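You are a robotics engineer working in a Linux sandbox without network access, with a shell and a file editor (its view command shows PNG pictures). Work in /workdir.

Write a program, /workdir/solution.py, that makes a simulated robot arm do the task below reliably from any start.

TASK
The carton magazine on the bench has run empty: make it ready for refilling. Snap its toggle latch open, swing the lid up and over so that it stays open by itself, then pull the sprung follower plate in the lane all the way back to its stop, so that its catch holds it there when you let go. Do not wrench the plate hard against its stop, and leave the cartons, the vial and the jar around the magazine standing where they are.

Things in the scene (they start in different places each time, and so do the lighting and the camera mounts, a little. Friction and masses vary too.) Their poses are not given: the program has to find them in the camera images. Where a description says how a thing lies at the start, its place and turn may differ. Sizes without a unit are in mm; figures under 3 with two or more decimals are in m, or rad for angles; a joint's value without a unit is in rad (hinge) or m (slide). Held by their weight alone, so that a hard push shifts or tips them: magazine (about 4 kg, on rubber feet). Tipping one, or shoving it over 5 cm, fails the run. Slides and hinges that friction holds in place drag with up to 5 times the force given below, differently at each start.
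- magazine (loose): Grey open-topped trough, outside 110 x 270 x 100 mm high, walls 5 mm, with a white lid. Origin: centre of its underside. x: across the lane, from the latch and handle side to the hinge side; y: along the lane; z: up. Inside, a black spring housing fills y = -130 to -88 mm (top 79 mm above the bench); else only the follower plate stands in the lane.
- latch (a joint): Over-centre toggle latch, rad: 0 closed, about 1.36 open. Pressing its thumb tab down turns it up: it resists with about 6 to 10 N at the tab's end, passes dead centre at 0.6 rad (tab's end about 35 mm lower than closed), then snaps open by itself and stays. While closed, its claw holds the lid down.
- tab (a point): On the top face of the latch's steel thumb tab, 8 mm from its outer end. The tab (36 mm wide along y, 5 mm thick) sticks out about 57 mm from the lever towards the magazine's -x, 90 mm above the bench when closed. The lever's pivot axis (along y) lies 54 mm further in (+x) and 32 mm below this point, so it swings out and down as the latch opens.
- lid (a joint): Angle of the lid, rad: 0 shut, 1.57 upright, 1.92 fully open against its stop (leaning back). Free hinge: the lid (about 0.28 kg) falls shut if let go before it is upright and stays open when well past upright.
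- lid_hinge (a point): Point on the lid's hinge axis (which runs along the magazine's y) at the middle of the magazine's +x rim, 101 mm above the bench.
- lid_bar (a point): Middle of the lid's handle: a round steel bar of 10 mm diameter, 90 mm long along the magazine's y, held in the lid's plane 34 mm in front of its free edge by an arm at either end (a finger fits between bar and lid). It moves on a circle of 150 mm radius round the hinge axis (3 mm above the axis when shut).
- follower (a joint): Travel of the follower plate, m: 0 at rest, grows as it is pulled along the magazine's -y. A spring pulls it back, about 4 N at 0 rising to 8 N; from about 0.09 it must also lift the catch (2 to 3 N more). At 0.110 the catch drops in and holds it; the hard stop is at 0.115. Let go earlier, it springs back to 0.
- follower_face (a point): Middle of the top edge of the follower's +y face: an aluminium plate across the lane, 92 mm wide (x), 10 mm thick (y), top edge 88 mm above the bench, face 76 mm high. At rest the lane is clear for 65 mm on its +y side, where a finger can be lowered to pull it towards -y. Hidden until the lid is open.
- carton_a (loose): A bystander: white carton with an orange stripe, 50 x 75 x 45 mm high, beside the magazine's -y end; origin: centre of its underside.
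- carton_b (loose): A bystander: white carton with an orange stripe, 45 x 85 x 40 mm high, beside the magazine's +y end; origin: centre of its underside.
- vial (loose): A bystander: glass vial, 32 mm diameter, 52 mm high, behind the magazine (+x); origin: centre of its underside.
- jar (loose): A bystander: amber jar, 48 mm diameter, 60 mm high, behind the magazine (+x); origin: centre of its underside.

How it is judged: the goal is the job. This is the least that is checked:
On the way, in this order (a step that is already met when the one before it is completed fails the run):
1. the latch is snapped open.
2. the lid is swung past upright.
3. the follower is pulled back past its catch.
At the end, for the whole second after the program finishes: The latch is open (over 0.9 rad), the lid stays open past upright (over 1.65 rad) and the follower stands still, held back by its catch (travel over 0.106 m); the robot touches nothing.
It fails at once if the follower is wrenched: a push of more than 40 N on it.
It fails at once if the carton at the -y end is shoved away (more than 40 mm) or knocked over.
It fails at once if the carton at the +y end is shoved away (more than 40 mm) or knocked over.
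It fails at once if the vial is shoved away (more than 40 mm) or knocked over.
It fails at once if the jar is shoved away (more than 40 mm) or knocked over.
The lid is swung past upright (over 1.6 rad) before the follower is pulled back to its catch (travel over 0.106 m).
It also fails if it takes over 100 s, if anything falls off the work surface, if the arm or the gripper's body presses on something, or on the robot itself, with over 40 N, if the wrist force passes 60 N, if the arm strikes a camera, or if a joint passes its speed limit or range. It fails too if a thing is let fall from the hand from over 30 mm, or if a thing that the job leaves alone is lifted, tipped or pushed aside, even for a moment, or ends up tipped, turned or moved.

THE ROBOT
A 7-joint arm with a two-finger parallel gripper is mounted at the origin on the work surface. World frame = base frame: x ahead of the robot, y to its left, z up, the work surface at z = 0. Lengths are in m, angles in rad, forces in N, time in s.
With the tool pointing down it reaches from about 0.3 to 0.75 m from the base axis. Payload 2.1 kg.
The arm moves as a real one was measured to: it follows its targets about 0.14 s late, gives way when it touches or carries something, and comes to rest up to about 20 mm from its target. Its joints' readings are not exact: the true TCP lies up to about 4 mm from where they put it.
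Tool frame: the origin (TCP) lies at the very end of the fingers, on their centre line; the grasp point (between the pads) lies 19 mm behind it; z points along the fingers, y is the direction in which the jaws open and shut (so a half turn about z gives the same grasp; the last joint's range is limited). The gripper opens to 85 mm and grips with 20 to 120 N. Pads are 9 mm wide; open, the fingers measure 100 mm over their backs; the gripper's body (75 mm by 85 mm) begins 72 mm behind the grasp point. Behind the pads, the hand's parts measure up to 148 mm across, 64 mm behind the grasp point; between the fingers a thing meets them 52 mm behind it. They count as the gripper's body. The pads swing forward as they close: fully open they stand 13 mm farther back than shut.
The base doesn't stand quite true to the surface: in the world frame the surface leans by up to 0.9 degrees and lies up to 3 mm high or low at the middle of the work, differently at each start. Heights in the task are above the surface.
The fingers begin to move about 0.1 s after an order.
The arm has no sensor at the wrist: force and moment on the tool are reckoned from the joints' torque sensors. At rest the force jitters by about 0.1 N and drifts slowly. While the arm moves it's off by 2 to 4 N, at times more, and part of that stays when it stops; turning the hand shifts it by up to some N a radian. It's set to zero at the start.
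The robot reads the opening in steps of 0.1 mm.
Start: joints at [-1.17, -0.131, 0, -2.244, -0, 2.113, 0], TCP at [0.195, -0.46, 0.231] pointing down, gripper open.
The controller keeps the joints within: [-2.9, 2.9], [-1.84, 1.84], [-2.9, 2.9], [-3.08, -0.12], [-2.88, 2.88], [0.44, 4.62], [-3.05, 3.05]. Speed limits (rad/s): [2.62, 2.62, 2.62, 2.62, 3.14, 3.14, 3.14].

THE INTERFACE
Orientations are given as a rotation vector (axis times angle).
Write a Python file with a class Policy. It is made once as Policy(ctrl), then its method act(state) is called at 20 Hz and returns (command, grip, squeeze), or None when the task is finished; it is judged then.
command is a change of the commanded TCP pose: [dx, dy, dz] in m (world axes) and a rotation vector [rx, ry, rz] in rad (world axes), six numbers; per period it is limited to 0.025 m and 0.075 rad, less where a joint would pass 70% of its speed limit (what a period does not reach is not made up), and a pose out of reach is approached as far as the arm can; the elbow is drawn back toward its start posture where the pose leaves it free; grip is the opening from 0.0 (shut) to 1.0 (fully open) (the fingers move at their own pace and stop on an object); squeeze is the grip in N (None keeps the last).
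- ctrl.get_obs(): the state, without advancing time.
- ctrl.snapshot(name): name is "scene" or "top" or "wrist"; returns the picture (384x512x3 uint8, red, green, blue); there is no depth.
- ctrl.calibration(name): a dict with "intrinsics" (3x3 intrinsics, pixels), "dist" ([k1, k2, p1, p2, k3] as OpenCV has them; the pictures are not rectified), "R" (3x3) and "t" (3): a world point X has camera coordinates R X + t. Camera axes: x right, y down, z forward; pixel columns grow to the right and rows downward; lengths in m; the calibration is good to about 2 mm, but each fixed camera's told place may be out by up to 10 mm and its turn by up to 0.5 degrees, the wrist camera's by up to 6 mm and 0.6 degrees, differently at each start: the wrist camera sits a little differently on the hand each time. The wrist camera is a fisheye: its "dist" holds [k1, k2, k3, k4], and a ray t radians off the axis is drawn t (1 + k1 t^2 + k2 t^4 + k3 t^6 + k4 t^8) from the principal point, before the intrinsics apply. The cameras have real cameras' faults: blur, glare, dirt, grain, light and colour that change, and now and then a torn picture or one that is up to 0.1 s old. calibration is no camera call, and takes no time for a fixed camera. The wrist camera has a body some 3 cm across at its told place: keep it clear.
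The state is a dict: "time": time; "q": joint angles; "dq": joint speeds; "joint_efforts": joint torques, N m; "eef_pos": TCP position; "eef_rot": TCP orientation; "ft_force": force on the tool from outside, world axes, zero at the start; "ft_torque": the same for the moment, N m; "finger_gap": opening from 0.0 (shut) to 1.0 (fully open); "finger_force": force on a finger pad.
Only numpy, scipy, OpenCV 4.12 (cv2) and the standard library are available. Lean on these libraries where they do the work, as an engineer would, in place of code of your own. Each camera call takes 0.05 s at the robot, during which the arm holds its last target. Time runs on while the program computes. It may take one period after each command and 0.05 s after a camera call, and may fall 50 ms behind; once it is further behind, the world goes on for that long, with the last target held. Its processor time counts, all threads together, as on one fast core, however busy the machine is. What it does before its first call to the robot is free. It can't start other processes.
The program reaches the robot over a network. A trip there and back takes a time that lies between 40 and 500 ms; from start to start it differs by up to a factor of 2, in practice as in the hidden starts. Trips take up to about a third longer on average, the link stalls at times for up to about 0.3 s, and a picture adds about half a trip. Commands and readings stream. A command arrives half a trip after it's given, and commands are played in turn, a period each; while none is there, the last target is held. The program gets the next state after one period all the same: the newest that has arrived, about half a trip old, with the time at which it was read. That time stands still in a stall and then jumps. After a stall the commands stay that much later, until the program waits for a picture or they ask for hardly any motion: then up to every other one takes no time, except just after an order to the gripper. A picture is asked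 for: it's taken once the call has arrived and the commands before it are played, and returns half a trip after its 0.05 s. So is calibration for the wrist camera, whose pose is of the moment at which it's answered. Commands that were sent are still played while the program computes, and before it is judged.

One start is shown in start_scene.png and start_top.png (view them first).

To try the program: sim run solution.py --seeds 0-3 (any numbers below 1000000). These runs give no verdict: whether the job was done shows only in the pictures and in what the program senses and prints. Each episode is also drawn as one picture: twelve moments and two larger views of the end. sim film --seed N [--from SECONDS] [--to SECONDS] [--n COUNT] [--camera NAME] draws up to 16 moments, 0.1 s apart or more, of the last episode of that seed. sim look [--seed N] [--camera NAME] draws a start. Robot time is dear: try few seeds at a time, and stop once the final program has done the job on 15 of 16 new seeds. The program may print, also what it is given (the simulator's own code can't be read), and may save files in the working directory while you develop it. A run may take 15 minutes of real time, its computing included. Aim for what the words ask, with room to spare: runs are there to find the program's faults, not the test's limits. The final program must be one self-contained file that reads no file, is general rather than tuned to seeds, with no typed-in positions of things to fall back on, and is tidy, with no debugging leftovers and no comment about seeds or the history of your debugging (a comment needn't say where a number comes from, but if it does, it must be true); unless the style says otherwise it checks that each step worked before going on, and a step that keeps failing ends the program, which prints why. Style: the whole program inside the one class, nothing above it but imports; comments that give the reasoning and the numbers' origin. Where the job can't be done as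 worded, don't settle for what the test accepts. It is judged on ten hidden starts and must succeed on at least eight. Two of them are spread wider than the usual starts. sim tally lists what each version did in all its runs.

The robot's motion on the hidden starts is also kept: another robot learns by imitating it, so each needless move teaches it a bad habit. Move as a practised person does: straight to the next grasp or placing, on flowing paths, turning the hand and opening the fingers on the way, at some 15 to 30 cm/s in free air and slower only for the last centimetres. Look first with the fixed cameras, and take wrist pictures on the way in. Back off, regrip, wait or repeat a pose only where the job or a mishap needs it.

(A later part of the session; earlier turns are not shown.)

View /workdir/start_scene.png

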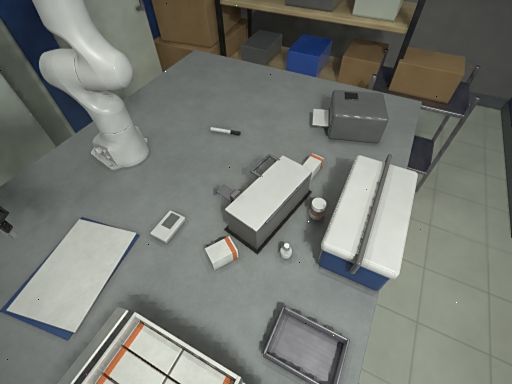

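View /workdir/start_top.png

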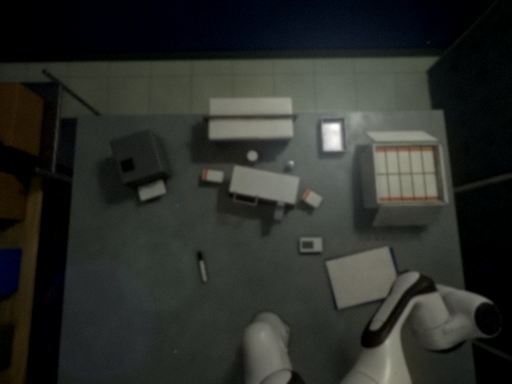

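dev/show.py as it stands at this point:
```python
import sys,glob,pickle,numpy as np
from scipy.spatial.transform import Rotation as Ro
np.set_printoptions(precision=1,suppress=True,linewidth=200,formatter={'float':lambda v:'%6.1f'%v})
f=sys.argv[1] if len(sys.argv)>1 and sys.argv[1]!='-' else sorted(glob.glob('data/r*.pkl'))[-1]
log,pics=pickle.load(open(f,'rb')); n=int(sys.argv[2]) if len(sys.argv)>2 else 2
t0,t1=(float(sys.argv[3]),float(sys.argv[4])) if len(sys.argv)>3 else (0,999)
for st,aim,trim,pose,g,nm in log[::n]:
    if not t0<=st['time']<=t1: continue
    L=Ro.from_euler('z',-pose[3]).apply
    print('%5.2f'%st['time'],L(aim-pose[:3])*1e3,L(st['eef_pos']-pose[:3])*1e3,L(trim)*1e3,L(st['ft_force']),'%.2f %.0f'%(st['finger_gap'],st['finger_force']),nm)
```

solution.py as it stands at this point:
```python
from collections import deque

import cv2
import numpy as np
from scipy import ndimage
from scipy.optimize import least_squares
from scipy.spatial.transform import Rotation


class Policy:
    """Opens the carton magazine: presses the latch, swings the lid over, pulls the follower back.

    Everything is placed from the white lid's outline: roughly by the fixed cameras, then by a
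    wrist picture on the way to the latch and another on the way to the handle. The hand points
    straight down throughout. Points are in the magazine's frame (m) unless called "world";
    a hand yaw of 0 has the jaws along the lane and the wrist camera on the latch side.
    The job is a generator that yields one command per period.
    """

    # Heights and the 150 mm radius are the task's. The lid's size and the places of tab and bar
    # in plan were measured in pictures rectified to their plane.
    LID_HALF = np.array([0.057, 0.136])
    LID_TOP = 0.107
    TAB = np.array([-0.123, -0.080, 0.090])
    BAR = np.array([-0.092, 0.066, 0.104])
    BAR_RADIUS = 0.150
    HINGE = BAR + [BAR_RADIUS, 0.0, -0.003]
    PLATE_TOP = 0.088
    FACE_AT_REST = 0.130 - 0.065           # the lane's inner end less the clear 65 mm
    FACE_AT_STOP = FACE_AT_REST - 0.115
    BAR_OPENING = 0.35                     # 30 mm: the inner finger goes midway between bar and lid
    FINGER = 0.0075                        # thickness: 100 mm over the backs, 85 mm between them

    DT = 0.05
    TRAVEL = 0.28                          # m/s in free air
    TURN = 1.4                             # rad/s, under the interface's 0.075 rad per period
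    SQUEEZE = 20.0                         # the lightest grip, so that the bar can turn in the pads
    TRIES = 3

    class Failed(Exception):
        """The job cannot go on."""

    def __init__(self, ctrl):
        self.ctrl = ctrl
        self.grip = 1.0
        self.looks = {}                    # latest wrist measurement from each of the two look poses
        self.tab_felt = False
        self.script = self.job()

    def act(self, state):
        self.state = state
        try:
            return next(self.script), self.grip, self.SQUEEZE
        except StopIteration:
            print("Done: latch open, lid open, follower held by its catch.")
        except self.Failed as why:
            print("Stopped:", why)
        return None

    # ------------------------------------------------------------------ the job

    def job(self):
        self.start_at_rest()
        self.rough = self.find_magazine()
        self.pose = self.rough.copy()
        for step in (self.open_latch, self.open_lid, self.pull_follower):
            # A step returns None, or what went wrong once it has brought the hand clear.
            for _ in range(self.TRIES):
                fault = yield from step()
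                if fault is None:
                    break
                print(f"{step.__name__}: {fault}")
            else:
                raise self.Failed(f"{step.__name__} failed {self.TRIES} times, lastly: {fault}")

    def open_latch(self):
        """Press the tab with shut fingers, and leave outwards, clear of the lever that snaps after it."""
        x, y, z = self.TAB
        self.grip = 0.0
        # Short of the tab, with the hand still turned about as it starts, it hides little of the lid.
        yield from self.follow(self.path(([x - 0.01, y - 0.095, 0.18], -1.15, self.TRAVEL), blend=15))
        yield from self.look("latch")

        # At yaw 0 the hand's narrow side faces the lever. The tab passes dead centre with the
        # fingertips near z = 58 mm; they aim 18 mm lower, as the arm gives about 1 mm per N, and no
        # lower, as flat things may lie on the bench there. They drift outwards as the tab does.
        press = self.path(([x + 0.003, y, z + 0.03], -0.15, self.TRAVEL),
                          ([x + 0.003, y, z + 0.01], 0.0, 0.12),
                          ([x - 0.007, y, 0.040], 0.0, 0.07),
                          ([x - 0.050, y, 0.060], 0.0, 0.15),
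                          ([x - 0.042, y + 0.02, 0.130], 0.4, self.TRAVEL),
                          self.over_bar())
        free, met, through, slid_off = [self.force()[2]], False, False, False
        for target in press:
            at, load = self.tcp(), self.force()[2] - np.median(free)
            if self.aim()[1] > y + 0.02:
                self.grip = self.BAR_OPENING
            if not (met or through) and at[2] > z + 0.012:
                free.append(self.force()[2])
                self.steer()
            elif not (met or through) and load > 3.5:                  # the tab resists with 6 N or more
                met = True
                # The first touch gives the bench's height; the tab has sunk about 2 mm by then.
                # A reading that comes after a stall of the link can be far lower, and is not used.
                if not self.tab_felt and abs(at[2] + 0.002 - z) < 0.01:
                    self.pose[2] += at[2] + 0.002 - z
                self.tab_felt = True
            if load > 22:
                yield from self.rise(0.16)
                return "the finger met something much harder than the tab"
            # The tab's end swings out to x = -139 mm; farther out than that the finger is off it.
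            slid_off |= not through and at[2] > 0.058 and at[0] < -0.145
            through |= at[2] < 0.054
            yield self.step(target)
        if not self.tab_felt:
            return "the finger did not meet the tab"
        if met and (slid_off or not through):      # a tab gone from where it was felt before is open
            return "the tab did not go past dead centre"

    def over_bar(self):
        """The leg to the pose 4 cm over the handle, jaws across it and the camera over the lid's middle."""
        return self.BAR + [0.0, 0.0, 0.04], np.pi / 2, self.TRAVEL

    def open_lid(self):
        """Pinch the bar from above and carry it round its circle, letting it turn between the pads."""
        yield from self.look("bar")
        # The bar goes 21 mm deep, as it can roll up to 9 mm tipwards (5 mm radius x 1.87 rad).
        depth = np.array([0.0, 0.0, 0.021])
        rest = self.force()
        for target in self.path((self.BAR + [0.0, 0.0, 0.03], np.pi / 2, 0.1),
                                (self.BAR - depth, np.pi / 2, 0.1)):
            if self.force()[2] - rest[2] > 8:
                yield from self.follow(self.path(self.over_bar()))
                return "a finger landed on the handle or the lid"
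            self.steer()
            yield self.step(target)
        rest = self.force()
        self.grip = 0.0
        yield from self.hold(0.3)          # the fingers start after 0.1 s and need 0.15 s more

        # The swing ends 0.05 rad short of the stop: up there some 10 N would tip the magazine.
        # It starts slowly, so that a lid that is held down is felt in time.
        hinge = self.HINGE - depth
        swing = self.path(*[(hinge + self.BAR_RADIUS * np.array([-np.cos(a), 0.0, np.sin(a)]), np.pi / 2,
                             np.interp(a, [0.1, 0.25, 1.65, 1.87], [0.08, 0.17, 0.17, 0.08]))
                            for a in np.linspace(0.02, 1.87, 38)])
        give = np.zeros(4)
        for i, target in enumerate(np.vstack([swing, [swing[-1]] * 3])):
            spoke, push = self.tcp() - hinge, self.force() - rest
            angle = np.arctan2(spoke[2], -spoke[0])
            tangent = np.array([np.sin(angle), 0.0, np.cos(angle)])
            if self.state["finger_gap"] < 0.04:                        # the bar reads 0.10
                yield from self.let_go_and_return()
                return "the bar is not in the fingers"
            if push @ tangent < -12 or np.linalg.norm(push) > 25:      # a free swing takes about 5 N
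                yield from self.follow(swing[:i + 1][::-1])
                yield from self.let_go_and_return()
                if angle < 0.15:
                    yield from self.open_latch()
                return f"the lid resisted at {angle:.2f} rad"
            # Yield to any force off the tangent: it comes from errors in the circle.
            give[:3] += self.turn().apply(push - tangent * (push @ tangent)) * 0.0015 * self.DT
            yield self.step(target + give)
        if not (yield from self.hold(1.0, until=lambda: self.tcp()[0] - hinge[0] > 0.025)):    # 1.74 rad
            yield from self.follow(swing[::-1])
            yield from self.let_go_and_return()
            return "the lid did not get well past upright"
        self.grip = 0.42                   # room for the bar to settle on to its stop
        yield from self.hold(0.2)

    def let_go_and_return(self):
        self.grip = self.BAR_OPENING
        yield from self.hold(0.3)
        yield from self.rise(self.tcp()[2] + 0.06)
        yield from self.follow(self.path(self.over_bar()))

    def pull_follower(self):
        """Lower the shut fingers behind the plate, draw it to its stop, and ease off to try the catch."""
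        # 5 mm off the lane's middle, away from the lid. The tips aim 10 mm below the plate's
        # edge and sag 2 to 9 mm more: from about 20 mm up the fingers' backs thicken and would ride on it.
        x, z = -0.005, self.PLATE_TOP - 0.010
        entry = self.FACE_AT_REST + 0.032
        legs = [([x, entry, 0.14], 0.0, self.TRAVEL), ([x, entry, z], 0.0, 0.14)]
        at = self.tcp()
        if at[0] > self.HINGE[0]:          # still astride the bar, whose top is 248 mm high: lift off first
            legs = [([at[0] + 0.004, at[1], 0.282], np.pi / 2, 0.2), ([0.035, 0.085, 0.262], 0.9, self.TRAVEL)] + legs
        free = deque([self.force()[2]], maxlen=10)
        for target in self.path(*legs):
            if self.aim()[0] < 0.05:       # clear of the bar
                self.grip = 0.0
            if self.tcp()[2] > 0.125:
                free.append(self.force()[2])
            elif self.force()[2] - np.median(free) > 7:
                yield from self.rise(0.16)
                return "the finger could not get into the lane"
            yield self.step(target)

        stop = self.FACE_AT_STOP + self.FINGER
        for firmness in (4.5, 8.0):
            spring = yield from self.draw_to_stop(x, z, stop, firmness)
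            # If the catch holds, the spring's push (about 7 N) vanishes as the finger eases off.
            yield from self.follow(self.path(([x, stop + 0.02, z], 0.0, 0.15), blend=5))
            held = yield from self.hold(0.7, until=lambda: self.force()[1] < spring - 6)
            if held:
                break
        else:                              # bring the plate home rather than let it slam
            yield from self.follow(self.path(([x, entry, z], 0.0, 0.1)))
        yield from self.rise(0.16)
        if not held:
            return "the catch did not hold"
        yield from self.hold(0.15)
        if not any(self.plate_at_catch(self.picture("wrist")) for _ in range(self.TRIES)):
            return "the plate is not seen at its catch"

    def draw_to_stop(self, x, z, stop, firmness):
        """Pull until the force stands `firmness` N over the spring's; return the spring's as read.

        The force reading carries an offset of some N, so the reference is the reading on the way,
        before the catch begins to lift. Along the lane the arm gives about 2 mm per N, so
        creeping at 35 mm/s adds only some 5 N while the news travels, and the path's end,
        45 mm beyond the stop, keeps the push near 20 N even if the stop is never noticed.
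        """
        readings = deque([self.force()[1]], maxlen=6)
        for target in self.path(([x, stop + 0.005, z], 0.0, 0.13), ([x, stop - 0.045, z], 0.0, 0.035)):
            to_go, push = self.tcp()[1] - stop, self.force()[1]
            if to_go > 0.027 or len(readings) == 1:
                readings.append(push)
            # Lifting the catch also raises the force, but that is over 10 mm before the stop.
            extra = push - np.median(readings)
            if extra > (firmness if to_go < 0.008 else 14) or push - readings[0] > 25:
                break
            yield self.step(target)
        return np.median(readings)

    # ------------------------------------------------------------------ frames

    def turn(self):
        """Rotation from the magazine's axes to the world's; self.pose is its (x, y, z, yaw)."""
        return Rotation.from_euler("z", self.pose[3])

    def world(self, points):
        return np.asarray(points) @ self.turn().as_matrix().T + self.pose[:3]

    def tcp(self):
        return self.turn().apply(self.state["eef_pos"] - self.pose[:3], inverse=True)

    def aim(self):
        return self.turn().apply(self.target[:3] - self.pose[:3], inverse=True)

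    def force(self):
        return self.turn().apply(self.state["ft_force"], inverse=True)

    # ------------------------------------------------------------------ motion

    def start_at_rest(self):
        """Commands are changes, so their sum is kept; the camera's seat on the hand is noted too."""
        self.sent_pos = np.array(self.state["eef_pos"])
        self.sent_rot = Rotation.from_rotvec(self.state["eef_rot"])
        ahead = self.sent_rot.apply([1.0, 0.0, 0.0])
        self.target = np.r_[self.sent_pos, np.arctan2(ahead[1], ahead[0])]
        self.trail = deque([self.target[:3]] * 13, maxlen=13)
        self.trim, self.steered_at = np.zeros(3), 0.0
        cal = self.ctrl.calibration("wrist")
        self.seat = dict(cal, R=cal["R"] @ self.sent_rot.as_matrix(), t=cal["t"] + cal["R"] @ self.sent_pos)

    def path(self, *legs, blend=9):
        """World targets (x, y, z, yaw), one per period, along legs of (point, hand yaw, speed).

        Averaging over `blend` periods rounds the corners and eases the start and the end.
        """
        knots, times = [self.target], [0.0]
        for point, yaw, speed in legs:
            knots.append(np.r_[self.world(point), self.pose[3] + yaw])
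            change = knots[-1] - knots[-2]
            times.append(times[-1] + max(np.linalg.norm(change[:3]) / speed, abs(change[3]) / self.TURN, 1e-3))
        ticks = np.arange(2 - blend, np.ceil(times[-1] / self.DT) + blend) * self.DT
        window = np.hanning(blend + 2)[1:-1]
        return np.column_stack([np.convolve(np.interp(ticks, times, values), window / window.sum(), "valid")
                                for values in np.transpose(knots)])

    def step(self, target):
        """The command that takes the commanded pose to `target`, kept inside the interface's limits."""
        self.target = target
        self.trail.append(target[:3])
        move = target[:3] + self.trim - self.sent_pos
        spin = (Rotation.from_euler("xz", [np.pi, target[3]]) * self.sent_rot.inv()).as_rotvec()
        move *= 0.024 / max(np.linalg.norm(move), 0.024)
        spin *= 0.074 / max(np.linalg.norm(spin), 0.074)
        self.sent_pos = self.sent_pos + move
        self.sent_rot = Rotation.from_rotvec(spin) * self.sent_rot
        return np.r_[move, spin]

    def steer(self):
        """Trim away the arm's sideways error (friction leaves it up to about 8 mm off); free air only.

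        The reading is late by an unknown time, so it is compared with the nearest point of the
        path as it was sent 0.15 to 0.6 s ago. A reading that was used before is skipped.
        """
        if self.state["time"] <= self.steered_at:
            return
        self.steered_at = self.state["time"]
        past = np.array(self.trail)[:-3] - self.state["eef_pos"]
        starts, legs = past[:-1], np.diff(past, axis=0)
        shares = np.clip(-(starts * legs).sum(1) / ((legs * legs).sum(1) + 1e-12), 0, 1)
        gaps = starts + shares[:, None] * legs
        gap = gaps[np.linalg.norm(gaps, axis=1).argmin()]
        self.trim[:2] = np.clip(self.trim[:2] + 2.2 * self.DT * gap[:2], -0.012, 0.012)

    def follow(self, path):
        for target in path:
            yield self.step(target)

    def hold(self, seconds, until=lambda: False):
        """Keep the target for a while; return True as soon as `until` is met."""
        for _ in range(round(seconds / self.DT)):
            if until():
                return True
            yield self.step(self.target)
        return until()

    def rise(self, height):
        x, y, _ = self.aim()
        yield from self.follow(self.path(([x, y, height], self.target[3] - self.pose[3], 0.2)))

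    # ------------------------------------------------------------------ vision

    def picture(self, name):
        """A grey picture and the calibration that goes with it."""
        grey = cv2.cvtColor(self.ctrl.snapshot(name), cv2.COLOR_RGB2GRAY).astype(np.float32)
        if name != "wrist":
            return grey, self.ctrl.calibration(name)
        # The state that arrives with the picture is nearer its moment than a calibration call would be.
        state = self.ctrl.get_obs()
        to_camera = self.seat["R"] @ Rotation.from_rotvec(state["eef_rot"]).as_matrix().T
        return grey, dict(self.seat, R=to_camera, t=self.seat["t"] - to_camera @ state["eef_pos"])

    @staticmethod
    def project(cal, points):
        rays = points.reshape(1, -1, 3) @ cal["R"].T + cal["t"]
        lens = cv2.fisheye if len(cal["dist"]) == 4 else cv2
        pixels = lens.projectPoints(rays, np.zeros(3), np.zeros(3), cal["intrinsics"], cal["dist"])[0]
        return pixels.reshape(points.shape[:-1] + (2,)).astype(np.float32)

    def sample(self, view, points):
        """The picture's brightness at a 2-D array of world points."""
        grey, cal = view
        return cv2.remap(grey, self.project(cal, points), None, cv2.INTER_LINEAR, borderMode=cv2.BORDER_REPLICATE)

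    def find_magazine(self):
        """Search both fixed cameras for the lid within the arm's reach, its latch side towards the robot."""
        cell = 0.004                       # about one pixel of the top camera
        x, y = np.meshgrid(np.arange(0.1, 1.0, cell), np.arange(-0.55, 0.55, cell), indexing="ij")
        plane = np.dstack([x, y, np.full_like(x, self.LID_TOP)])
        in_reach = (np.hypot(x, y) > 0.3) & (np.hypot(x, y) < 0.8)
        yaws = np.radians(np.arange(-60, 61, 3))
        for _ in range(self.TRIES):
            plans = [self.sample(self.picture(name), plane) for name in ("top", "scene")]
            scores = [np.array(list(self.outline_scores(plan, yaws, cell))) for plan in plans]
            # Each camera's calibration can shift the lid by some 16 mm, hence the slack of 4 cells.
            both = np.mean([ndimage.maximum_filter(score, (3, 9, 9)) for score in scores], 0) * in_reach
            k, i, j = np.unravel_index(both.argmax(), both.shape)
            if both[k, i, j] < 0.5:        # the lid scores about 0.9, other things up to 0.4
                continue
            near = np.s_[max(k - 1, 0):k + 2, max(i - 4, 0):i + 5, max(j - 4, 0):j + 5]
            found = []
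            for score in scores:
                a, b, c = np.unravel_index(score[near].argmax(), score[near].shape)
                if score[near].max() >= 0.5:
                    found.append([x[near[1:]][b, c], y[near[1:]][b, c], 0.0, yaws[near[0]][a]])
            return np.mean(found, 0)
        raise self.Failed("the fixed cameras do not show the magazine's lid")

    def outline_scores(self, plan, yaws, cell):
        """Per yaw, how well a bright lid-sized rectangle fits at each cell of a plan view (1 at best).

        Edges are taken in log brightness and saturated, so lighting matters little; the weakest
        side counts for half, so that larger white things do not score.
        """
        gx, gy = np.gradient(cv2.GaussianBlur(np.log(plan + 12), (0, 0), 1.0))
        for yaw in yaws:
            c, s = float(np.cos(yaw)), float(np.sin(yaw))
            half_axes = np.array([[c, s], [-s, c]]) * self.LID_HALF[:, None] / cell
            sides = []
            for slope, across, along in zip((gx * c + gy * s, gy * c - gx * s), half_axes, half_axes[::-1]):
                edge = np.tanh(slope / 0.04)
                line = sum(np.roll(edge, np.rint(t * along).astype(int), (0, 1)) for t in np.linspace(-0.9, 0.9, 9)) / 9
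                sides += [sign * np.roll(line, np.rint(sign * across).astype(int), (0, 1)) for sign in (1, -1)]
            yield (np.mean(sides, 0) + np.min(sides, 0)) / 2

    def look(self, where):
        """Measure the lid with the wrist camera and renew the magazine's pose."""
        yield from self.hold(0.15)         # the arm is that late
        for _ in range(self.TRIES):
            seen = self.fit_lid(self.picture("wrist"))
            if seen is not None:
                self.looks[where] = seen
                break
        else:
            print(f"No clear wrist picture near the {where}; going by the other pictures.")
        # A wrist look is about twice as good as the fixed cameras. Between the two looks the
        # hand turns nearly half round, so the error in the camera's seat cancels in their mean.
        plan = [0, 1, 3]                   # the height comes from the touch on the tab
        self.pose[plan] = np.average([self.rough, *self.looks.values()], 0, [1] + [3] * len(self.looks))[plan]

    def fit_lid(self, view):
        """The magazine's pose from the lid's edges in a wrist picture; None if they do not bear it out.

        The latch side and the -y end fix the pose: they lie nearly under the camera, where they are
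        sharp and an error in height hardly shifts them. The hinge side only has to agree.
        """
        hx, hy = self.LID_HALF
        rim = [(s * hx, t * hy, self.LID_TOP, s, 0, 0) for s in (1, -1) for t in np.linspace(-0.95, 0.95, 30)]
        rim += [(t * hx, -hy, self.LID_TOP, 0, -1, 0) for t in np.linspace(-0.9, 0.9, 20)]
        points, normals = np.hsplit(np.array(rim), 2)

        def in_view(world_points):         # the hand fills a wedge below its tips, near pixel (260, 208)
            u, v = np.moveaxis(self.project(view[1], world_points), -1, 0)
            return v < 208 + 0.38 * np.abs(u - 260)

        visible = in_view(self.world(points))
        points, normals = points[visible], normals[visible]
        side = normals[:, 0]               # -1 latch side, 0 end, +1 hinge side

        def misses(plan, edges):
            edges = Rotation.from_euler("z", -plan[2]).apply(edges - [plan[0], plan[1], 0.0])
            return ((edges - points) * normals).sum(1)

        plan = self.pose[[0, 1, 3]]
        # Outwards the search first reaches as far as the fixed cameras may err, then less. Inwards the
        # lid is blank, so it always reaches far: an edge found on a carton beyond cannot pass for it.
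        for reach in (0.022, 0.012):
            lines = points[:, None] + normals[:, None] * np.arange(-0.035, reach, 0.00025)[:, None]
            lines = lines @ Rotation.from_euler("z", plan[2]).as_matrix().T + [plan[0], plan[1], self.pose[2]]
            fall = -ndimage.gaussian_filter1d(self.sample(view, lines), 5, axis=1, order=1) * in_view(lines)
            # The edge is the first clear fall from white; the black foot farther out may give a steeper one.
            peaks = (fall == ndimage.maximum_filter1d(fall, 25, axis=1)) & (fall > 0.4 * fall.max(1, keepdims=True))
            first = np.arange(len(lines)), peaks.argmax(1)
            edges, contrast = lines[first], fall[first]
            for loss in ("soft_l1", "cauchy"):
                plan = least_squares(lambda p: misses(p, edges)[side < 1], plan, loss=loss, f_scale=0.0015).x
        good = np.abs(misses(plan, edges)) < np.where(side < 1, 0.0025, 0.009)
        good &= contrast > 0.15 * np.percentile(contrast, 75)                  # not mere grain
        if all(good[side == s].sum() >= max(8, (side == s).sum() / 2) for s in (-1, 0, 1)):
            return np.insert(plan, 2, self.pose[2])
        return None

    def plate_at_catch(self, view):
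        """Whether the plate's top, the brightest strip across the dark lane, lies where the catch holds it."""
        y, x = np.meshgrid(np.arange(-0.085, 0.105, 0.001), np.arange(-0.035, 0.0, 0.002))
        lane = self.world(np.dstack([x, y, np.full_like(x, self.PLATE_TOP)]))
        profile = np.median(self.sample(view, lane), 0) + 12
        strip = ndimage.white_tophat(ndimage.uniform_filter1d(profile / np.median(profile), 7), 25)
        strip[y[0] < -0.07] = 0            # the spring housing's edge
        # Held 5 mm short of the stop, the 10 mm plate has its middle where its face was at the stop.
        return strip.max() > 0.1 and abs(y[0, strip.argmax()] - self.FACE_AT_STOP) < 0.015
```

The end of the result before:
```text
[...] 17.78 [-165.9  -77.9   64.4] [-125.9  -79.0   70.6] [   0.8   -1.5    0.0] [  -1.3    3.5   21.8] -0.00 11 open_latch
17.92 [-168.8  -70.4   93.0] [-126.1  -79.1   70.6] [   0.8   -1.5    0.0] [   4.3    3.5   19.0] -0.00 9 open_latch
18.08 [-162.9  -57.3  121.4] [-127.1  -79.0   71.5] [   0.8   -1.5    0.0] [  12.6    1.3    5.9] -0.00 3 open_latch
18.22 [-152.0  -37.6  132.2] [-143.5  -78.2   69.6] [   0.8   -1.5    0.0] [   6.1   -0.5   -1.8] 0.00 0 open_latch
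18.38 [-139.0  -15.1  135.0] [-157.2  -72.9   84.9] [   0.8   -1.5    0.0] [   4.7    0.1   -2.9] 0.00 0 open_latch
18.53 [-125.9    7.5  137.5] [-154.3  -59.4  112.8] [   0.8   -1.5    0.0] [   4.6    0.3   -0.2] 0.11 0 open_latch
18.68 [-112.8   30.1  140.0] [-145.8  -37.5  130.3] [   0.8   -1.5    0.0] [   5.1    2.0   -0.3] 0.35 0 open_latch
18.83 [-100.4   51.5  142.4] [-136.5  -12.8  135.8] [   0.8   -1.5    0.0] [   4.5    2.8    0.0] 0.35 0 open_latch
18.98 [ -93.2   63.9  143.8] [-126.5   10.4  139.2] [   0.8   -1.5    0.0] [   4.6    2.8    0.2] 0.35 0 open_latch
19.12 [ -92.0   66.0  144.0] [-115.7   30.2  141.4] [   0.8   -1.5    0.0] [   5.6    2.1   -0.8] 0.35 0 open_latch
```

```bash
cd /workdir; python dev/show.py - 1 4.4 6.6 | cut -c1-150; python - <<'E'
import glob,pickle,numpy as np
from scipy.spatial.transform import Rotation as Ro
np.set_printoptions(precision=1,suppress=True,linewidth=220)
for f in sorted(glob.glob('/workdir/data/r*.pkl')):
    log,_=pickle.load(open(f,'rb')); pose=log[-1][3]; L=Ro.from_euler('z',-pose[3]).apply; o=[]
    for l in log:
        p=L(l[0]['eef_pos']-pose[:3])*1e3
        if l[0]['time']<7 and p[2]<92 and p[0]>-140: o.append('%.0f,%.0f:%.0f'%(p[0],p[2],l[0]['ft_force'][2]))
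    print(f[-10:-4],' '.join(o))
E
```

```text
 4.42 [-121.5  -91.9  126.1] [-121.5 -136.3  157.0] [   4.0   -5.1    0.0] [   1.9   -1.6    0.5] 0.00 0 open_latch
 4.46 [-120.9  -87.2  121.4] [-120.5 -131.8  153.9] [   3.3   -5.2    0.0] [   1.5   -1.1    0.7] 0.00 0 open_latch
 4.52 [-120.5  -83.7  116.5] [-119.2 -123.9  148.4] [   2.6   -5.2    0.0] [   1.6   -0.8    0.7] 0.00 0 open_latch
 4.58 [-120.3  -81.6  111.3] [-118.2 -115.1  142.2] [   1.9   -5.1    0.0] [   2.5   -1.2    0.1] 0.00 0 open_latch
 4.62 [-120.3  -80.5  106.2] [-117.7 -109.8  138.6] [   1.3   -5.1    0.0] [   2.9   -1.0    0.7] 0.00 0 open_latch
 4.66 [-120.5  -80.1  101.4] [-117.5 -105.7  135.7] [   0.6   -5.0    0.0] [   3.7   -0.6    0.4] 0.00 0 open_latch
 4.72 [-120.8  -80.0   97.0] [-117.3  -98.0  130.0] [   0.1   -4.9    0.0] [   3.5   -0.2   -0.2] 0.00 0 open_latch
 4.77 [-121.3  -80.0   93.0] [-117.3  -93.6  126.5] [  -0.4   -4.8    0.0] [   2.9   -0.6    0.6] 0.00 0 open_latch
 4.82 [-121.8  -80.0   89.4] [-117.5  -89.2  122.1] [  -0.8   -4.7    0.0] [   4.8    0.6   -0.1] 0.00 0 open_latch
 4.88 [-122.4  -80.0   85.9] [-118.1  -85.1  116.9] [  -1.1   -4.6    0.0] [   5.0   -0.3    0.7] 0.00 0 open_latch
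 4.92 [-122.9  -80.0   82.4] [-118.6  -83.0  113.1] [  -1.2   -4.6    0.0] [   3.7    1.1    1.2] 0.00 0 open_latch
 4.97 [-123.5  -80.0   79.0] [-119.4  -81.2  108.4] [  -1.3   -4.5    0.0] [   3.5    0.3    0.7] 0.00 0 open_latch
 5.03 [-124.1  -80.0   75.5] [-120.6  -80.2  103.0] [  -1.3   -4.5    0.0] [   4.6   -0.1    1.1] 0.00 0 open_latch
 5.08 [-124.7  -80.0   72.1] [-121.8  -80.1   97.8] [  -1.3   -4.5    0.0] [   4.9    0.5    1.3] 0.00 0 open_latch
 5.12 [-125.2  -80.0   68.6] [-122.7  -80.4   94.3] [  -1.3   -4.5    0.0] [   5.0    0.9    0.8] 0.00 0 open_latch
 5.17 [-125.8  -80.0   62.1] [-123.8  -80.8   88.0] [  -1.3   -4.5    0.0] [   0.8    2.3    9.2] -0.00 5 open_latch
 5.22 [-126.4  -80.0   58.6] [-125.6  -80.9   85.2] [  -1.3   -4.5    0.0] [   1.5    2.2    8.2] -0.00 4 open_latch
 5.28 [-127.0  -80.0   55.2] [-126.4  -80.9   83.7] [  -1.3   -4.5    0.0] [   1.9    1.4    7.7] -0.00 4 open_latch
 5.31 [-127.5  -80.0   51.7] [-126.9  -80.9   82.8] [  -1.3   -4.5    0.0] [   2.2    1.0    7.0] -0.00 3 open_latch
 5.37 [-128.2  -80.0   48.3] [-127.7  -80.9   81.1] [  -1.3   -4.5    0.0] [   1.5    1.8    6.8] -0.00 3 open_latch
 5.42 [-129.2  -80.0   45.3] [-128.8  -80.9   78.7] [  -1.3   -4.5    0.0] [   2.0    2.0    8.4] -0.00 3 open_latch
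 5.47 [-130.9  -80.0   43.1] [-129.8  -81.0   76.0] [  -1.3   -4.5    0.0] [   2.2    2.2    6.8] -0.00 3 open_latch
 5.53 [-133.6  -80.0   41.9] [-131.0  -81.0   72.1] [  -1.3   -4.5    0.0] [   1.8    1.8    5.0] -0.00 2 open_latch
 5.58 [-137.6  -80.0   42.1] [-132.0  -81.0   68.1] [  -1.3   -4.5    0.0] [   2.7    1.5    3.3] -0.00 2 open_latch
 5.62 [-142.7  -80.0   43.5] [-132.6  -81.1   64.5] [  -1.3   -4.5    0.0] [   2.2    1.4    3.5] -0.00 2 open_latch
 5.67 [-148.7  -80.0   45.9] [-133.2  -81.1   59.9] [  -1.3   -4.5    0.0] [   2.8    1.2    2.2] -0.00 1 open_latch
 5.72 [-154.8  -79.8   49.2] [-133.4  -81.1   55.3] [  -1.3   -4.5    0.0] [   4.3    0.2    1.5] -0.00 0 open_latch
 5.78 [-160.5  -79.3   53.6] [-133.7  -81.2   50.9] [  -1.3   -4.5    0.0] [   4.9    0.6    1.4] 0.00 0 open_latch
 5.83 [-164.9  -78.3   59.4] [-135.1  -81.3   46.3] [  -1.3   -4.5    0.0] [   4.8    0.4   -0.0] 0.00 0 open_latch
 5.88 [-167.8  -76.6   66.9] [-137.0  -81.5   43.6] [  -1.3   -4.5    0.0] [   4.5    0.5    0.2] 0.00 0 open_latch
 5.93 [-169.1  -74.3   76.1] [-140.6  -82.1   41.0] [  -1.3   -4.5    0.0] [   5.2    0.6    1.1] 0.00 0 open_latch
 5.97 [-169.0  -71.3   86.7] [-143.5  -82.7   39.7] [  -1.3   -4.5    0.0] [   5.5   -0.1    0.1] 0.00 0 open_latch
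 6.03 [-167.9  -67.8   97.6] [-148.1  -83.5   39.0] [  -1.3   -4.5    0.0] [   5.3    0.1   -1.7] 0.00 0 open_latch
 6.08 [-166.1  -63.6  107.8] [-151.1  -84.2   39.8] [  -1.3   -4.5    0.0] [   5.2    0.7   -1.5] 0.00 0 open_latch
 6.11 [-163.7  -58.7  116.1] [-153.1  -84.8   41.3] [  -1.3   -4.5    0.0] [   5.5   -0.8   -1.9] 0.00 0 open_latch
 6.17 [-160.7  -53.1  122.3] [-156.4  -85.3   47.0] [  -1.3   -4.5    0.0] [   4.4    0.7   -2.8] 0.00 0 open_latch
 6.22 [-157.2  -46.7  126.3] [-158.4  -84.6   53.7] [  -1.3   -4.5    0.0] [   4.8   -0.3   -2.9] 0.00 0 open_latch
 6.27 [-153.2  -39.6  128.6] [-159.4  -83.4   61.0] [  -1.3   -4.5    0.0] [   2.9    0.4   -3.3] 0.00 0 open_latch
 6.33 [-148.9  -32.3  129.9] [-159.7  -80.7   73.2] [  -1.3   -4.5    0.0] [   4.3    1.3   -2.5] 0.00 0 open_latch
 6.38 [-144.6  -24.8  130.8] [-159.4  -77.3   84.5] [  -1.3   -4.5    0.0] [   5.0    0.7   -2.0] 0.00 0 open_latch
 6.42 [-140.2  -17.2  131.7] [-158.9  -73.6   93.9] [  -1.3   -4.5    0.0] [   4.2   -0.3   -0.8] 0.00 0 open_latch
 6.48 [-135.9   -9.7  132.5] [-157.2  -66.5  107.6] [  -1.3   -4.5    0.0] [   4.7   -0.4   -0.4] 0.08 0 open_latch
 6.53 [-131.5   -2.2  133.3] [-155.7  -61.2  114.8] [  -1.3   -4.5    0.0] [   3.9    0.2   -0.5] 0.16 0 open_latch
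 6.56 [-127.1    5.4  134.2] [-154.2  -56.7  119.6] [  -1.3   -4.5    0.0] [   4.6    1.3    0.1] 0.22 0 open_latch
666027 -123,92:10 -124,90:8 -125,89:7 -125,88:8 -126,87:8 -127,86:7 -127,84:7 -128,82:6 -129,79:6 -131,76:4 -132,72:5 -132,68:3 -133,63:3 -133,59:2 -133,57:2 -133,51:1 -133,48:-1 -134,44:0 -134,42:0 -134,40:1
676718 -121,91:-0 -122,88:7 -123,86:8 -123,86:8 -123,85:8 -124,84:8 -125,82:7 -126,80:8 -127,78:7 -128,75:6 -129,72:5 -130,68:4 -130,64:3 -131,59:2 -131,55:1 -131,51:1 -130,47:-0 -130,44:-0 -131,41:-1 -131,38:-1 -131,37:2 -131,37:1 -131,37:1 -131,37:1 -131,37:1 -131,37:1 -132,36:0 -133,36:0 -135,36:-0 -139,36:-1
705597 -120,92:1 -121,88:12 -123,85:8 -123,84:8 -124,82:9 -125,81:9 -126,79:8 -127,76:7 -128,73:7 -129,71:6 -130,65:3 -130,62:4 -131,56:2 -131,51:1 -131,48:1 -131,45:1 -133,41:-0 -138,36:1
717352 -122,88:8 -124,85:8 -125,83:8 -126,81:7 -127,79:7 -128,77:6 -129,74:6 -130,70:6 -130,66:4 -131,63:3 -131,58:3 -131,54:2 -131,49:2 -131,45:-0 -132,42:0 -134,38:-0 -136,36:-0 -139,35:-0
717357 -120,91:2 -120,88:14 -122,85:9 -123,84:8 -124,82:8 -125,80:8 -126,78:8 -127,75:7 -128,72:6 -129,68:4 -130,64:3 -130,59:2 -130,55:1 -130,51:1 -130,47:2 -133,43:-0 -135,40:-0 -138,39:0
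717502 -122,92:1 -124,88:9 -125,85:7 -126,84:7 -127,82:8 -128,80:7 -129,78:7 -130,75:5 -131,71:4 -132,68:4 -133,63:3 -133,59:2 -133,54:2 -133,50:1 -134,46:1 -135,43:1 -138,41:1
717550 -118,90:10 -121,86:9 -121,85:8 -122,83:9 -123,82:8 -124,80:7 -125,77:7 -126,73:5 -127,70:4 -128,66:3 -128,60:2 -128,56:1 -129,50:1 -129,46:-1 -132,41:-0 -134,37:1 -136,34:0 -138,32:0
729539 -120,89:1 -122,85:2 -123,81:1 -123,79:-0 -124,75:1 -125,72:2 -126,68:1 -127,65:0 -127,62:0 -128,59:0 -128,55:1 -129,52:0 -130,48:1 -132,46:0 -134,44:1 -137,42:0
760364 -122,91:1 -123,88:9 -125,85:8 -126,84:8 -126,83:7 -127,81:7 -128,79:8 -129,76:7 -131,72:5 -132,68:3 -132,64:4 -133,60:2 -133,55:2 -133,51:1 -135,46:-0 -137,44:0
```

```bash
cd /workdir; python - <<'E'
s=open('solution.py').read()
def rep(a,b):
    global s
    assert s.count(a)==1,a
    s=s.replace(a,b)
rep("slid_off |= not through and","slid_off |= met and not through and")
rep('''        for target in press:
            at, load = self.tcp(), self.force()[2] - np.median(free)
''','''        for target in press:
            at, load = self.tcp(), self.force()[2] - np.median(free)
            if self.tab_felt and not met and at[2] < z - 0.01:         # gone since the last try: it is open
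                yield from self.rise(0.14)
                self.grip = self.BAR_OPENING
                yield from self.follow(self.path(self.over_bar()))
                return None
''')
rep('''        if not self.tab_felt:
            return "the finger did not meet the tab"
        if met and (slid_off or not through):      # a tab gone from where it was felt before is open
''','''        if not met:
            return "the finger did not meet the tab"
        if slid_off or not through:
''')
open('solution.py','w').write(s)
E
cat solution.py dev/wrap.py dev/faults_tail.py > dev/faults.py; sim run dev/faults.py --seeds 8; python dev/show.py - 3 7 60 | cut -c1-150
```

```text
seed 8: ran (24.43 s, 0.23 s of it while the program computed)
  peaks (forces smoothed over 0.04 s; joint_speed as a share of its limit): {'wrist_N': 16.84, 'joint_speed': 0.45}
  printed:
    open_lid: a finger landed on the handle or the lid
    short pull 8.387226607641729
    Done: latch open, lid open, follower held by its catch.
    /workdir/data/r921766697.pkl
    [612.    0.    0.   52.4] {'latch': array([606.4,   6.3,   0. ,  79.3]), 'bar': array([603.9,  11.3,   3.1,  81.3])} 3.0910422517578113
seed 8 drawn, picture: /workdir/pics/film_19_8.png
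1 run
 7.12 [ -92.1   65.8  140.9] [-116.1   28.8  138.4] [  -1.3   -4.5    0.0] [   4.6    3.4    0.5] 0.35 0 open_latch
 7.28 [ -92.0   66.0  140.9] [-103.9   50.5  140.0] [  -1.3   -4.5    0.0] [   4.9    4.5   -0.1] 0.35 0 open_lid/look/look/hold
 7.43 [ -76.7   63.6  140.9] [ -81.7   59.1  139.7] [  -1.2   -4.7    0.0] [   5.2    5.1    0.5] 0.35 0 open_lid
 7.83 [ -79.9   64.1  139.4] [ -80.1   59.4  138.6] [  -0.9   -4.9    0.0] [   4.7    5.4    0.9] 0.35 0 open_lid
 7.98 [ -87.7   65.3  133.1] [ -80.1   59.4  138.6] [  -0.3   -4.4    0.0] [   4.7    5.4    0.9] 0.35 0 open_lid
 8.15 [ -91.8   66.0  120.9] [ -80.3   59.6  138.4] [  -0.2   -2.9    0.0] [   5.0    4.3    1.1] 0.35 0 open_lid
 8.28 [ -92.0   66.0  106.0] [ -83.4   60.7  135.9] [  -0.3   -1.5    0.0] [   6.3    5.4    0.2] 0.35 0 open_lid
 8.45 [ -92.0   66.0   92.0] [ -91.0   63.4  125.8] [  -0.3   -0.5    0.0] [   5.3    5.6    1.5] 0.35 0 open_lid
 8.60 [ -92.0   66.0   84.2] [ -93.9   65.6  112.3] [   0.1   -0.1    0.0] [   5.1    4.7    1.3] 0.35 0 open_lid
 8.73 [ -92.0   66.0   84.9] [ -91.1   66.4  104.2] [   0.3   -0.1    0.0] [   5.2    5.8    2.7] 0.35 0 open_lid/follow
 8.89 [ -92.0   66.0  101.8] [ -90.4   67.2   94.6] [   0.3   -0.1    0.0] [   6.7    6.4    1.2] 0.35 1 open_lid/follow
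 9.05 [ -92.0   66.0  131.0] [ -90.5   67.7   87.4] [   0.3   -0.1    0.0] [   8.1    4.3    0.8] 0.35 1 open_lid/follow
 9.20 [ -92.0   66.0  143.3] [ -89.8   67.7   90.5] [   0.3   -0.1    0.0] [   4.7    4.5   -2.0] 0.35 0 open_lid/follow
 9.34 [ -92.0   66.0  144.0] [ -88.3   66.9  107.3] [   0.3   -0.1    0.0] [   5.4    5.7   -1.8] 0.35 0 open_lid/look/look/hold
 9.49 [-105.6   65.8  143.9] [ -99.8   65.6  130.6] [  -0.3   -0.1    0.0] [   4.2    5.7   -0.3] 0.35 0 open_lid
 9.93 [-102.8   65.8  141.8] [-100.6   65.3  141.2] [  -2.0    0.0    0.0] [   5.7    5.2   -0.7] 0.35 0 open_lid
10.07 [ -95.8   65.9  133.9] [-100.7   65.2  141.1] [  -3.5    0.2    0.0] [   5.2    5.2   -0.6] 0.35 0 open_lid
10.22 [ -92.2   66.0  120.8] [-100.8   65.3  141.0] [  -3.8    0.4    0.0] [   5.0    5.1   -0.5] 0.35 0 open_lid
10.38 [ -92.0   66.0  105.9] [-101.8   65.4  137.9] [  -3.6    0.6    0.0] [   4.9    4.4    0.9] 0.35 0 open_lid
10.53 [ -92.0   66.0   91.9] [-100.4   65.9  127.5] [  -2.1    0.6    0.0] [   4.9    4.9    1.3] 0.35 0 open_lid
10.68 [ -92.0   66.0   84.2] [ -98.2   66.7  113.0] [   0.1    0.5    0.0] [   5.0    5.2    1.4] 0.35 0 open_lid
10.82 [ -92.0   66.0   83.0] [ -96.6   67.3   96.7] [   1.8    0.1    0.0] [   6.1    3.9    0.5] 0.35 0 open_lid
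10.97 [ -92.0   66.0   83.0] [ -95.8   67.5   85.2] [   1.8    0.1    0.0] [   5.0    5.5    1.3] 0.35 0 open_lid/hold
11.02 [ -92.0   66.0   83.0] [ -95.8   67.4   82.8] [   1.8    0.1    0.0] [   5.6    6.5    1.2] 0.35 0 open_lid/hold
11.28 [ -92.2   66.3   84.3] [ -93.8   67.1   81.0] [   1.8    0.1    0.0] [   2.4    6.3    0.3] 0.10 23 open_lid
11.43 [ -92.1   66.4   92.2] [ -93.9   67.1   80.9] [   1.8    0.1    0.0] [   3.6    5.8   -1.0] 0.10 22 open_lid
11.57 [ -89.9   66.5  108.8] [ -93.9   67.1   80.9] [   1.8    0.1    0.0] [   3.7    5.4   -1.1] 0.10 22 open_lid
11.72 [ -83.9   66.5  131.0] [ -93.9   67.1   80.8] [   1.8    0.1    0.0] [   4.0    5.4   -1.0] 0.10 22 open_lid
11.88 [ -73.8   66.5  153.9] [ -93.8   67.1   80.9] [   1.8    0.1    0.0] [   3.5    5.1   -2.5] 0.10 22 open_lid
12.03 [ -60.1   66.4  174.8] [ -93.7   67.1   85.3] [   1.8    0.1    0.0] [   2.7    5.2   -4.7] 0.10 22 open_lid
12.18 [ -43.3   66.4  193.0] [ -92.5   67.2   99.6] [   1.8    0.1    0.0] [   1.2    5.7   -5.4] 0.10 22 open_lid
12.32 [ -23.7   66.5  208.1] [ -87.7   67.3  122.1] [   1.8    0.1    0.0] [   0.2    5.2   -4.1] 0.10 22 open_lid
12.47 [  -1.6   66.6  219.6] [ -76.3   67.6  150.3] [   1.8    0.1    0.0] [   1.4    5.7   -2.9] 0.10 21 open_lid
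12.63 [  22.6   66.7  226.8] [ -59.4   68.0  176.3] [   1.8    0.1    0.0] [   4.2    6.6   -4.2] 0.10 21 open_lid
12.76 [  48.2   66.9  229.2] [ -43.5   68.4  193.2] [   1.8    0.1    0.0] [   4.7    6.6   -5.9] 0.10 20 open_lid
12.91 [  71.2   67.3  228.3] [ -26.0   68.8  207.3] [   1.8    0.1    0.0] [   2.1    7.2   -3.0] 0.10 20 open_lid
13.08 [  88.0   67.4  225.8] [  -2.3   69.4  220.8] [   1.8    0.1    0.0] [  -0.2    6.4    0.1] 0.10 20 open_lid
13.22 [  96.0   67.6  224.2] [  20.2   69.9  229.0] [   1.8    0.1    0.0] [   2.0    5.8    1.4] 0.10 20 open_lid
13.38 [  97.2   67.6  224.8] [  45.5   70.5  233.9] [   1.8    0.1    0.0] [   1.4    5.2    4.2] 0.10 20 open_lid
13.53 [  97.2   67.8  225.9] [  69.9   71.0  233.1] [   1.8    0.1    0.0] [   3.2    5.3    5.0] 0.10 20 open_lid
13.67 [  97.3   67.8  226.3] [  85.5   71.3  230.5] [   1.8    0.1    0.0] [   3.7    6.7    3.9] 0.10 20 open_lid/hold
13.82 [  97.3   67.8  226.3] [  94.7   71.5  228.2] [   1.8    0.1    0.0] [   4.0    6.9    3.7] 0.10 21 open_lid/hold
13.97 [  97.4   68.1  229.6] [  96.5   71.6  227.8] [   1.8    0.1    0.0] [   4.3    6.0    2.4] 0.10 20 pull_follower
14.12 [  98.3   69.3  247.3] [  96.5   71.5  227.8] [   1.8    0.1    0.0] [   5.0    6.1   -0.2] 0.11 2 pull_follower
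14.28 [  96.2   71.5  270.2] [  96.2   70.7  225.3] [   1.8    0.1    0.0] [   5.0    4.9    0.7] 0.39 0 pull_follower
14.43 [  83.2   75.0  276.1] [  96.2   70.1  224.2] [   1.8    0.1    0.0] [   6.1    4.9   -0.4] 0.42 0 pull_follower
14.58 [  63.3   79.2  270.7] [  96.6   70.7  232.8] [   1.8    0.1    0.0] [   5.1    5.9   -2.4] 0.42 0 pull_follower
14.72 [  44.0   83.2  262.3] [  98.0   71.6  251.8] [   1.8    0.1    0.0] [   5.9    3.7   -1.9] 0.42 0 pull_follower
14.88 [  29.8   86.6  243.5] [  97.4   72.8  267.7] [   1.8    0.1    0.0] [   5.6    4.2   -0.8] 0.42 0 pull_follower
15.03 [  20.0   89.5  216.1] [  86.2   76.8  270.1] [   1.8    0.1    0.0] [   6.6    3.7    1.1] 0.42 0 pull_follower
15.18 [  10.6   92.3  187.7] [  70.7   81.8  263.5] [   1.8    0.1    0.0] [   6.8    3.8   -0.0] 0.42 0 pull_follower
15.33 [   1.6   95.0  159.5] [  52.7   85.8  249.5] [   1.8    0.1    0.0] [   5.6    3.1    1.8] 0.22 0 pull_follower
15.48 [  -4.0   96.7  134.0] [  38.5   87.5  226.0] [   1.8    0.1    0.0] [   6.1    2.9    0.9] 0.00 0 pull_follower
15.63 [  -5.0   97.0  112.2] [  27.0   88.6  195.0] [   1.8    0.1    0.0] [   5.0    1.0    0.9] 0.00 0 pull_follower
15.78 [  -5.0   97.0   92.1] [  16.1   90.6  165.9] [   1.8    0.1    0.0] [   5.2    1.3    0.7] 0.00 0 pull_follower
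15.93 [  -5.0   97.0   80.1] [   4.3   93.1  139.2] [   1.8    0.1    0.0] [   5.1    1.1   -0.3] 0.00 0 pull_follower
16.07 [  -5.0   97.0   78.0] [  -2.7   93.9  120.6] [   1.8    0.1    0.0] [   4.9    0.2    1.2] 0.00 0 pull_follower
16.21 [  -5.0   95.4   78.0] [  -5.1   93.7  104.3] [   1.8    0.1    0.0] [   3.0   -0.3    0.9] 0.00 0 pull_follower/draw_to_stop
16.36 [  -5.0   86.5   78.0] [  -5.7   93.3   86.9] [   1.8    0.1    0.0] [   3.4    1.7    0.3] 0.00 0 pull_follower/draw_to_stop
16.52 [  -5.0   72.0   78.0] [  -5.5   92.8   76.2] [   1.8    0.1    0.0] [   4.6    1.0    0.3] 0.00 0 pull_follower/draw_to_stop
16.68 [  -5.0   57.0   78.0] [  -5.2   92.6   74.9] [   1.8    0.1    0.0] [   5.0    1.0    0.5] 0.00 0 pull_follower/draw_to_stop
16.82 [  -5.0   42.0   78.0] [  -4.8   89.1   74.9] [   1.8    0.1    0.0] [   3.8    1.4    0.6] 0.00 0 pull_follower/draw_to_stop
16.97 [  -5.0   27.0   78.0] [  -4.0   78.9   74.9] [   1.8    0.1    0.0] [   3.7    2.6   -0.8] 0.00 0 pull_follower/draw_to_stop
17.13 [  -5.0   12.0   78.0] [  -3.3   66.3   74.9] [   1.8    0.1    0.0] [   1.1    7.9    3.4] -0.00 2 pull_follower/draw_to_stop
17.27 [  -5.0   -3.0   78.0] [  -3.1   57.0   74.8] [   1.8    0.1    0.0] [   0.1    7.7    2.8] -0.00 3 pull_follower/draw_to_stop
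17.43 [  -5.0  -18.0   78.0] [  -2.9   44.3   74.8] [   1.8    0.1    0.0] [   0.2    7.4    3.9] -0.00 3 pull_follower/draw_to_stop
17.57 [  -5.0  -32.9   78.0] [  -2.8   30.0   74.8] [   1.8    0.1    0.0] [   3.7    8.3    2.2] -0.00 3 pull_follower/draw_to_stop
17.60 [  -5.0  -44.1   78.0] [  -2.8   27.6   74.9] [   1.8    0.1    0.0] [   3.3    8.4    0.8] -0.00 3 pull_follower/draw_to_stop
17.88 [  -5.0  -47.4   78.0] [  -2.4    2.8   75.1] [   1.8    0.1    0.0] [   7.6    8.2   -2.7] -0.00 4 pull_follower/draw_to_stop
18.03 [  -5.0  -44.4   78.0] [  -2.2  -11.1   75.1] [   1.8    0.1    0.0] [   8.1   10.8   -3.2] -0.00 4 pull_follower/follow
18.18 [  -5.0  -27.3   78.0] [  -2.0  -21.7   75.1] [   1.8    0.1    0.0] [   8.5   11.6   -3.3] -0.00 5 pull_follower/follow
18.33 [  -5.0  -22.5   78.0] [  -1.9  -27.3   75.1] [   1.8    0.1    0.0] [   9.3    9.4   -4.3] -0.00 4 pull_follower/follow
18.48 [  -5.0  -22.5   78.0] [  -1.8  -27.9   75.1] [   1.8    0.1    0.0] [   7.9    7.6   -1.8] -0.00 3 pull_follower/hold
18.63 [  -5.0  -22.5   78.0] [  -1.6  -20.1   75.0] [   1.8    0.1    0.0] [   2.0    6.0    3.6] -0.00 4 pull_follower/hold
18.77 [  -5.0  -22.5   78.0] [  -1.9  -10.0   75.0] [   1.8    0.1    0.0] [   1.0    6.6    3.6] -0.00 3 pull_follower/hold
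18.91 [  -5.0  -22.5   78.0] [  -1.9   -7.2   75.0] [   1.8    0.1    0.0] [   0.5    6.7    3.9] -0.00 3 pull_follower/hold
19.07 [  -5.0  -22.6   78.0] [  -1.9   -7.2   75.0] [   1.8    0.1    0.0] [   0.5    6.8    3.9] -0.00 3 pull_follower/draw_to_stop/draw_to_stop
19.23 [  -5.0  -26.8   78.0] [  -1.9   -7.2   75.0] [   1.8    0.1    0.0] [   0.4    6.8    3.9] -0.00 3 pull_follower/draw_to_stop/draw_to_stop
19.38 [  -5.0  -36.7   78.0] [  -1.9   -7.2   75.0] [   1.8    0.1    0.0] [   0.5    6.6    4.0] -0.00 3 pull_follower/draw_to_stop/draw_to_stop
19.52 [  -5.0  -43.9   78.0] [  -1.9   -7.2   75.0] [   1.8    0.1    0.0] [   0.5    6.6    4.1] -0.00 3 pull_follower/draw_to_stop/draw_to_stop
19.68 [  -5.0  -49.2   78.0] [  -2.0   -7.7   75.0] [   1.8    0.1    0.0] [   0.7    8.1    3.9] -0.00 4 pull_follower/draw_to_stop/draw_to_stop
19.83 [  -5.0  -54.5   78.0] [  -2.2  -12.7   75.2] [   1.8    0.1    0.0] [   6.6    9.4   -2.6] -0.00 4 pull_follower/draw_to_stop/draw_to_stop
19.97 [  -5.0  -59.7   78.0] [  -2.0  -18.4   75.2] [   1.8    0.1    0.0] [   7.3   10.5   -3.5] -0.00 4 pull_follower/draw_to_stop/draw_to_stop
20.13 [  -5.0  -65.0   78.0] [  -1.9  -22.7   75.2] [   1.8    0.1    0.0] [   7.8   11.3   -3.4] -0.00 5 pull_follower/draw_to_stop/draw_to_stop
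20.28 [  -5.0  -70.2   78.0] [  -1.8  -27.9   75.2] [   1.8    0.1    0.0] [   8.7    9.4   -3.1] -0.00 4 pull_follower/draw_to_stop/draw_to_stop
20.43 [  -5.0  -75.5   78.0] [  -1.6  -34.0   75.2] [   1.8    0.1    0.0] [   7.8    9.5   -3.1] -0.00 4 pull_follower/draw_to_stop/draw_to_stop
20.57 [  -5.0  -80.7   78.0] [  -1.5  -39.4   75.2] [   1.8    0.1    0.0] [   8.3   10.6   -2.8] -0.00 4 pull_follower/draw_to_stop/draw_to_stop
20.73 [  -5.0  -85.3   78.0] [  -1.4  -40.6   75.2] [   1.8    0.1    0.0] [   5.6   14.6   -1.1] -0.00 6 pull_follower/draw_to_stop/draw_to_stop
20.87 [  -5.0  -87.3   78.0] [  -1.4  -40.7   75.2] [   1.8    0.1    0.0] [   5.0   15.6   -0.3] -0.00 7 pull_follower/draw_to_stop/draw_to_stop
21.03 [  -5.0  -84.3   78.0] [  -1.4  -40.9   75.2] [   1.8    0.1    0.0] [   4.8   18.0    0.1] -0.00 8 pull_follower/follow
21.18 [  -5.0  -65.0   78.0] [  -1.4  -41.1   75.3] [   1.8    0.1    0.0] [   5.1   17.3   -0.7] -0.00 8 pull_follower/follow
21.32 [  -5.0  -42.5   78.0] [  -1.8  -44.4   75.3] [   1.8    0.1    0.0] [   5.9   16.8   -1.2] -0.00 8 pull_follower/follow
21.48 [  -5.0  -24.8   78.0] [  -2.2  -47.6   75.3] [   1.8    0.1    0.0] [   6.2   15.1   -1.3] -0.00 7 pull_follower/follow
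21.62 [  -5.0  -22.5   78.0] [  -2.1  -46.7   75.3] [   1.8    0.1    0.0] [   3.9    8.1   -1.0] -0.00 4 pull_follower/hold
21.77 [  -5.0  -22.5   78.2] [  -1.9  -39.1   75.1] [   1.8    0.1    0.0] [   5.3   -0.6    0.2] -0.00 0 pull_follower/rise/follow
21.93 [  -5.0  -22.5   85.3] [  -0.9  -31.2   75.1] [   1.8    0.1    0.0] [   3.4   -2.2   -0.2] 0.00 0 pull_follower/rise/follow
22.07 [  -5.0  -22.5  108.2] [   0.0  -21.9   75.0] [   1.8    0.1    0.0] [   4.1   -0.2   -0.5] 0.00 0 pull_follower/rise/follow
22.23 [  -5.0  -22.5  137.1] [   0.2  -20.1   75.1] [   1.8    0.1    0.0] [   2.9   -1.6    0.3] 0.00 0 pull_follower/rise/follow
22.38 [  -5.0  -22.5  155.9] [   0.7  -20.1   78.9] [   1.8    0.1    0.0] [   4.5   -0.4   -3.2] 0.00 0 pull_follower/rise/follow
22.52 [  -5.0  -22.5  160.0] [   1.4  -19.9   98.5] [   1.8    0.1    0.0] [   4.1    1.4   -2.4] 0.00 0 pull_follower/rise/follow
22.68 [  -5.0  -22.5  160.0] [   2.5  -19.5  129.6] [   1.8    0.1    0.0] [   4.9    1.3   -0.5] 0.00 0 pull_follower/hold
```

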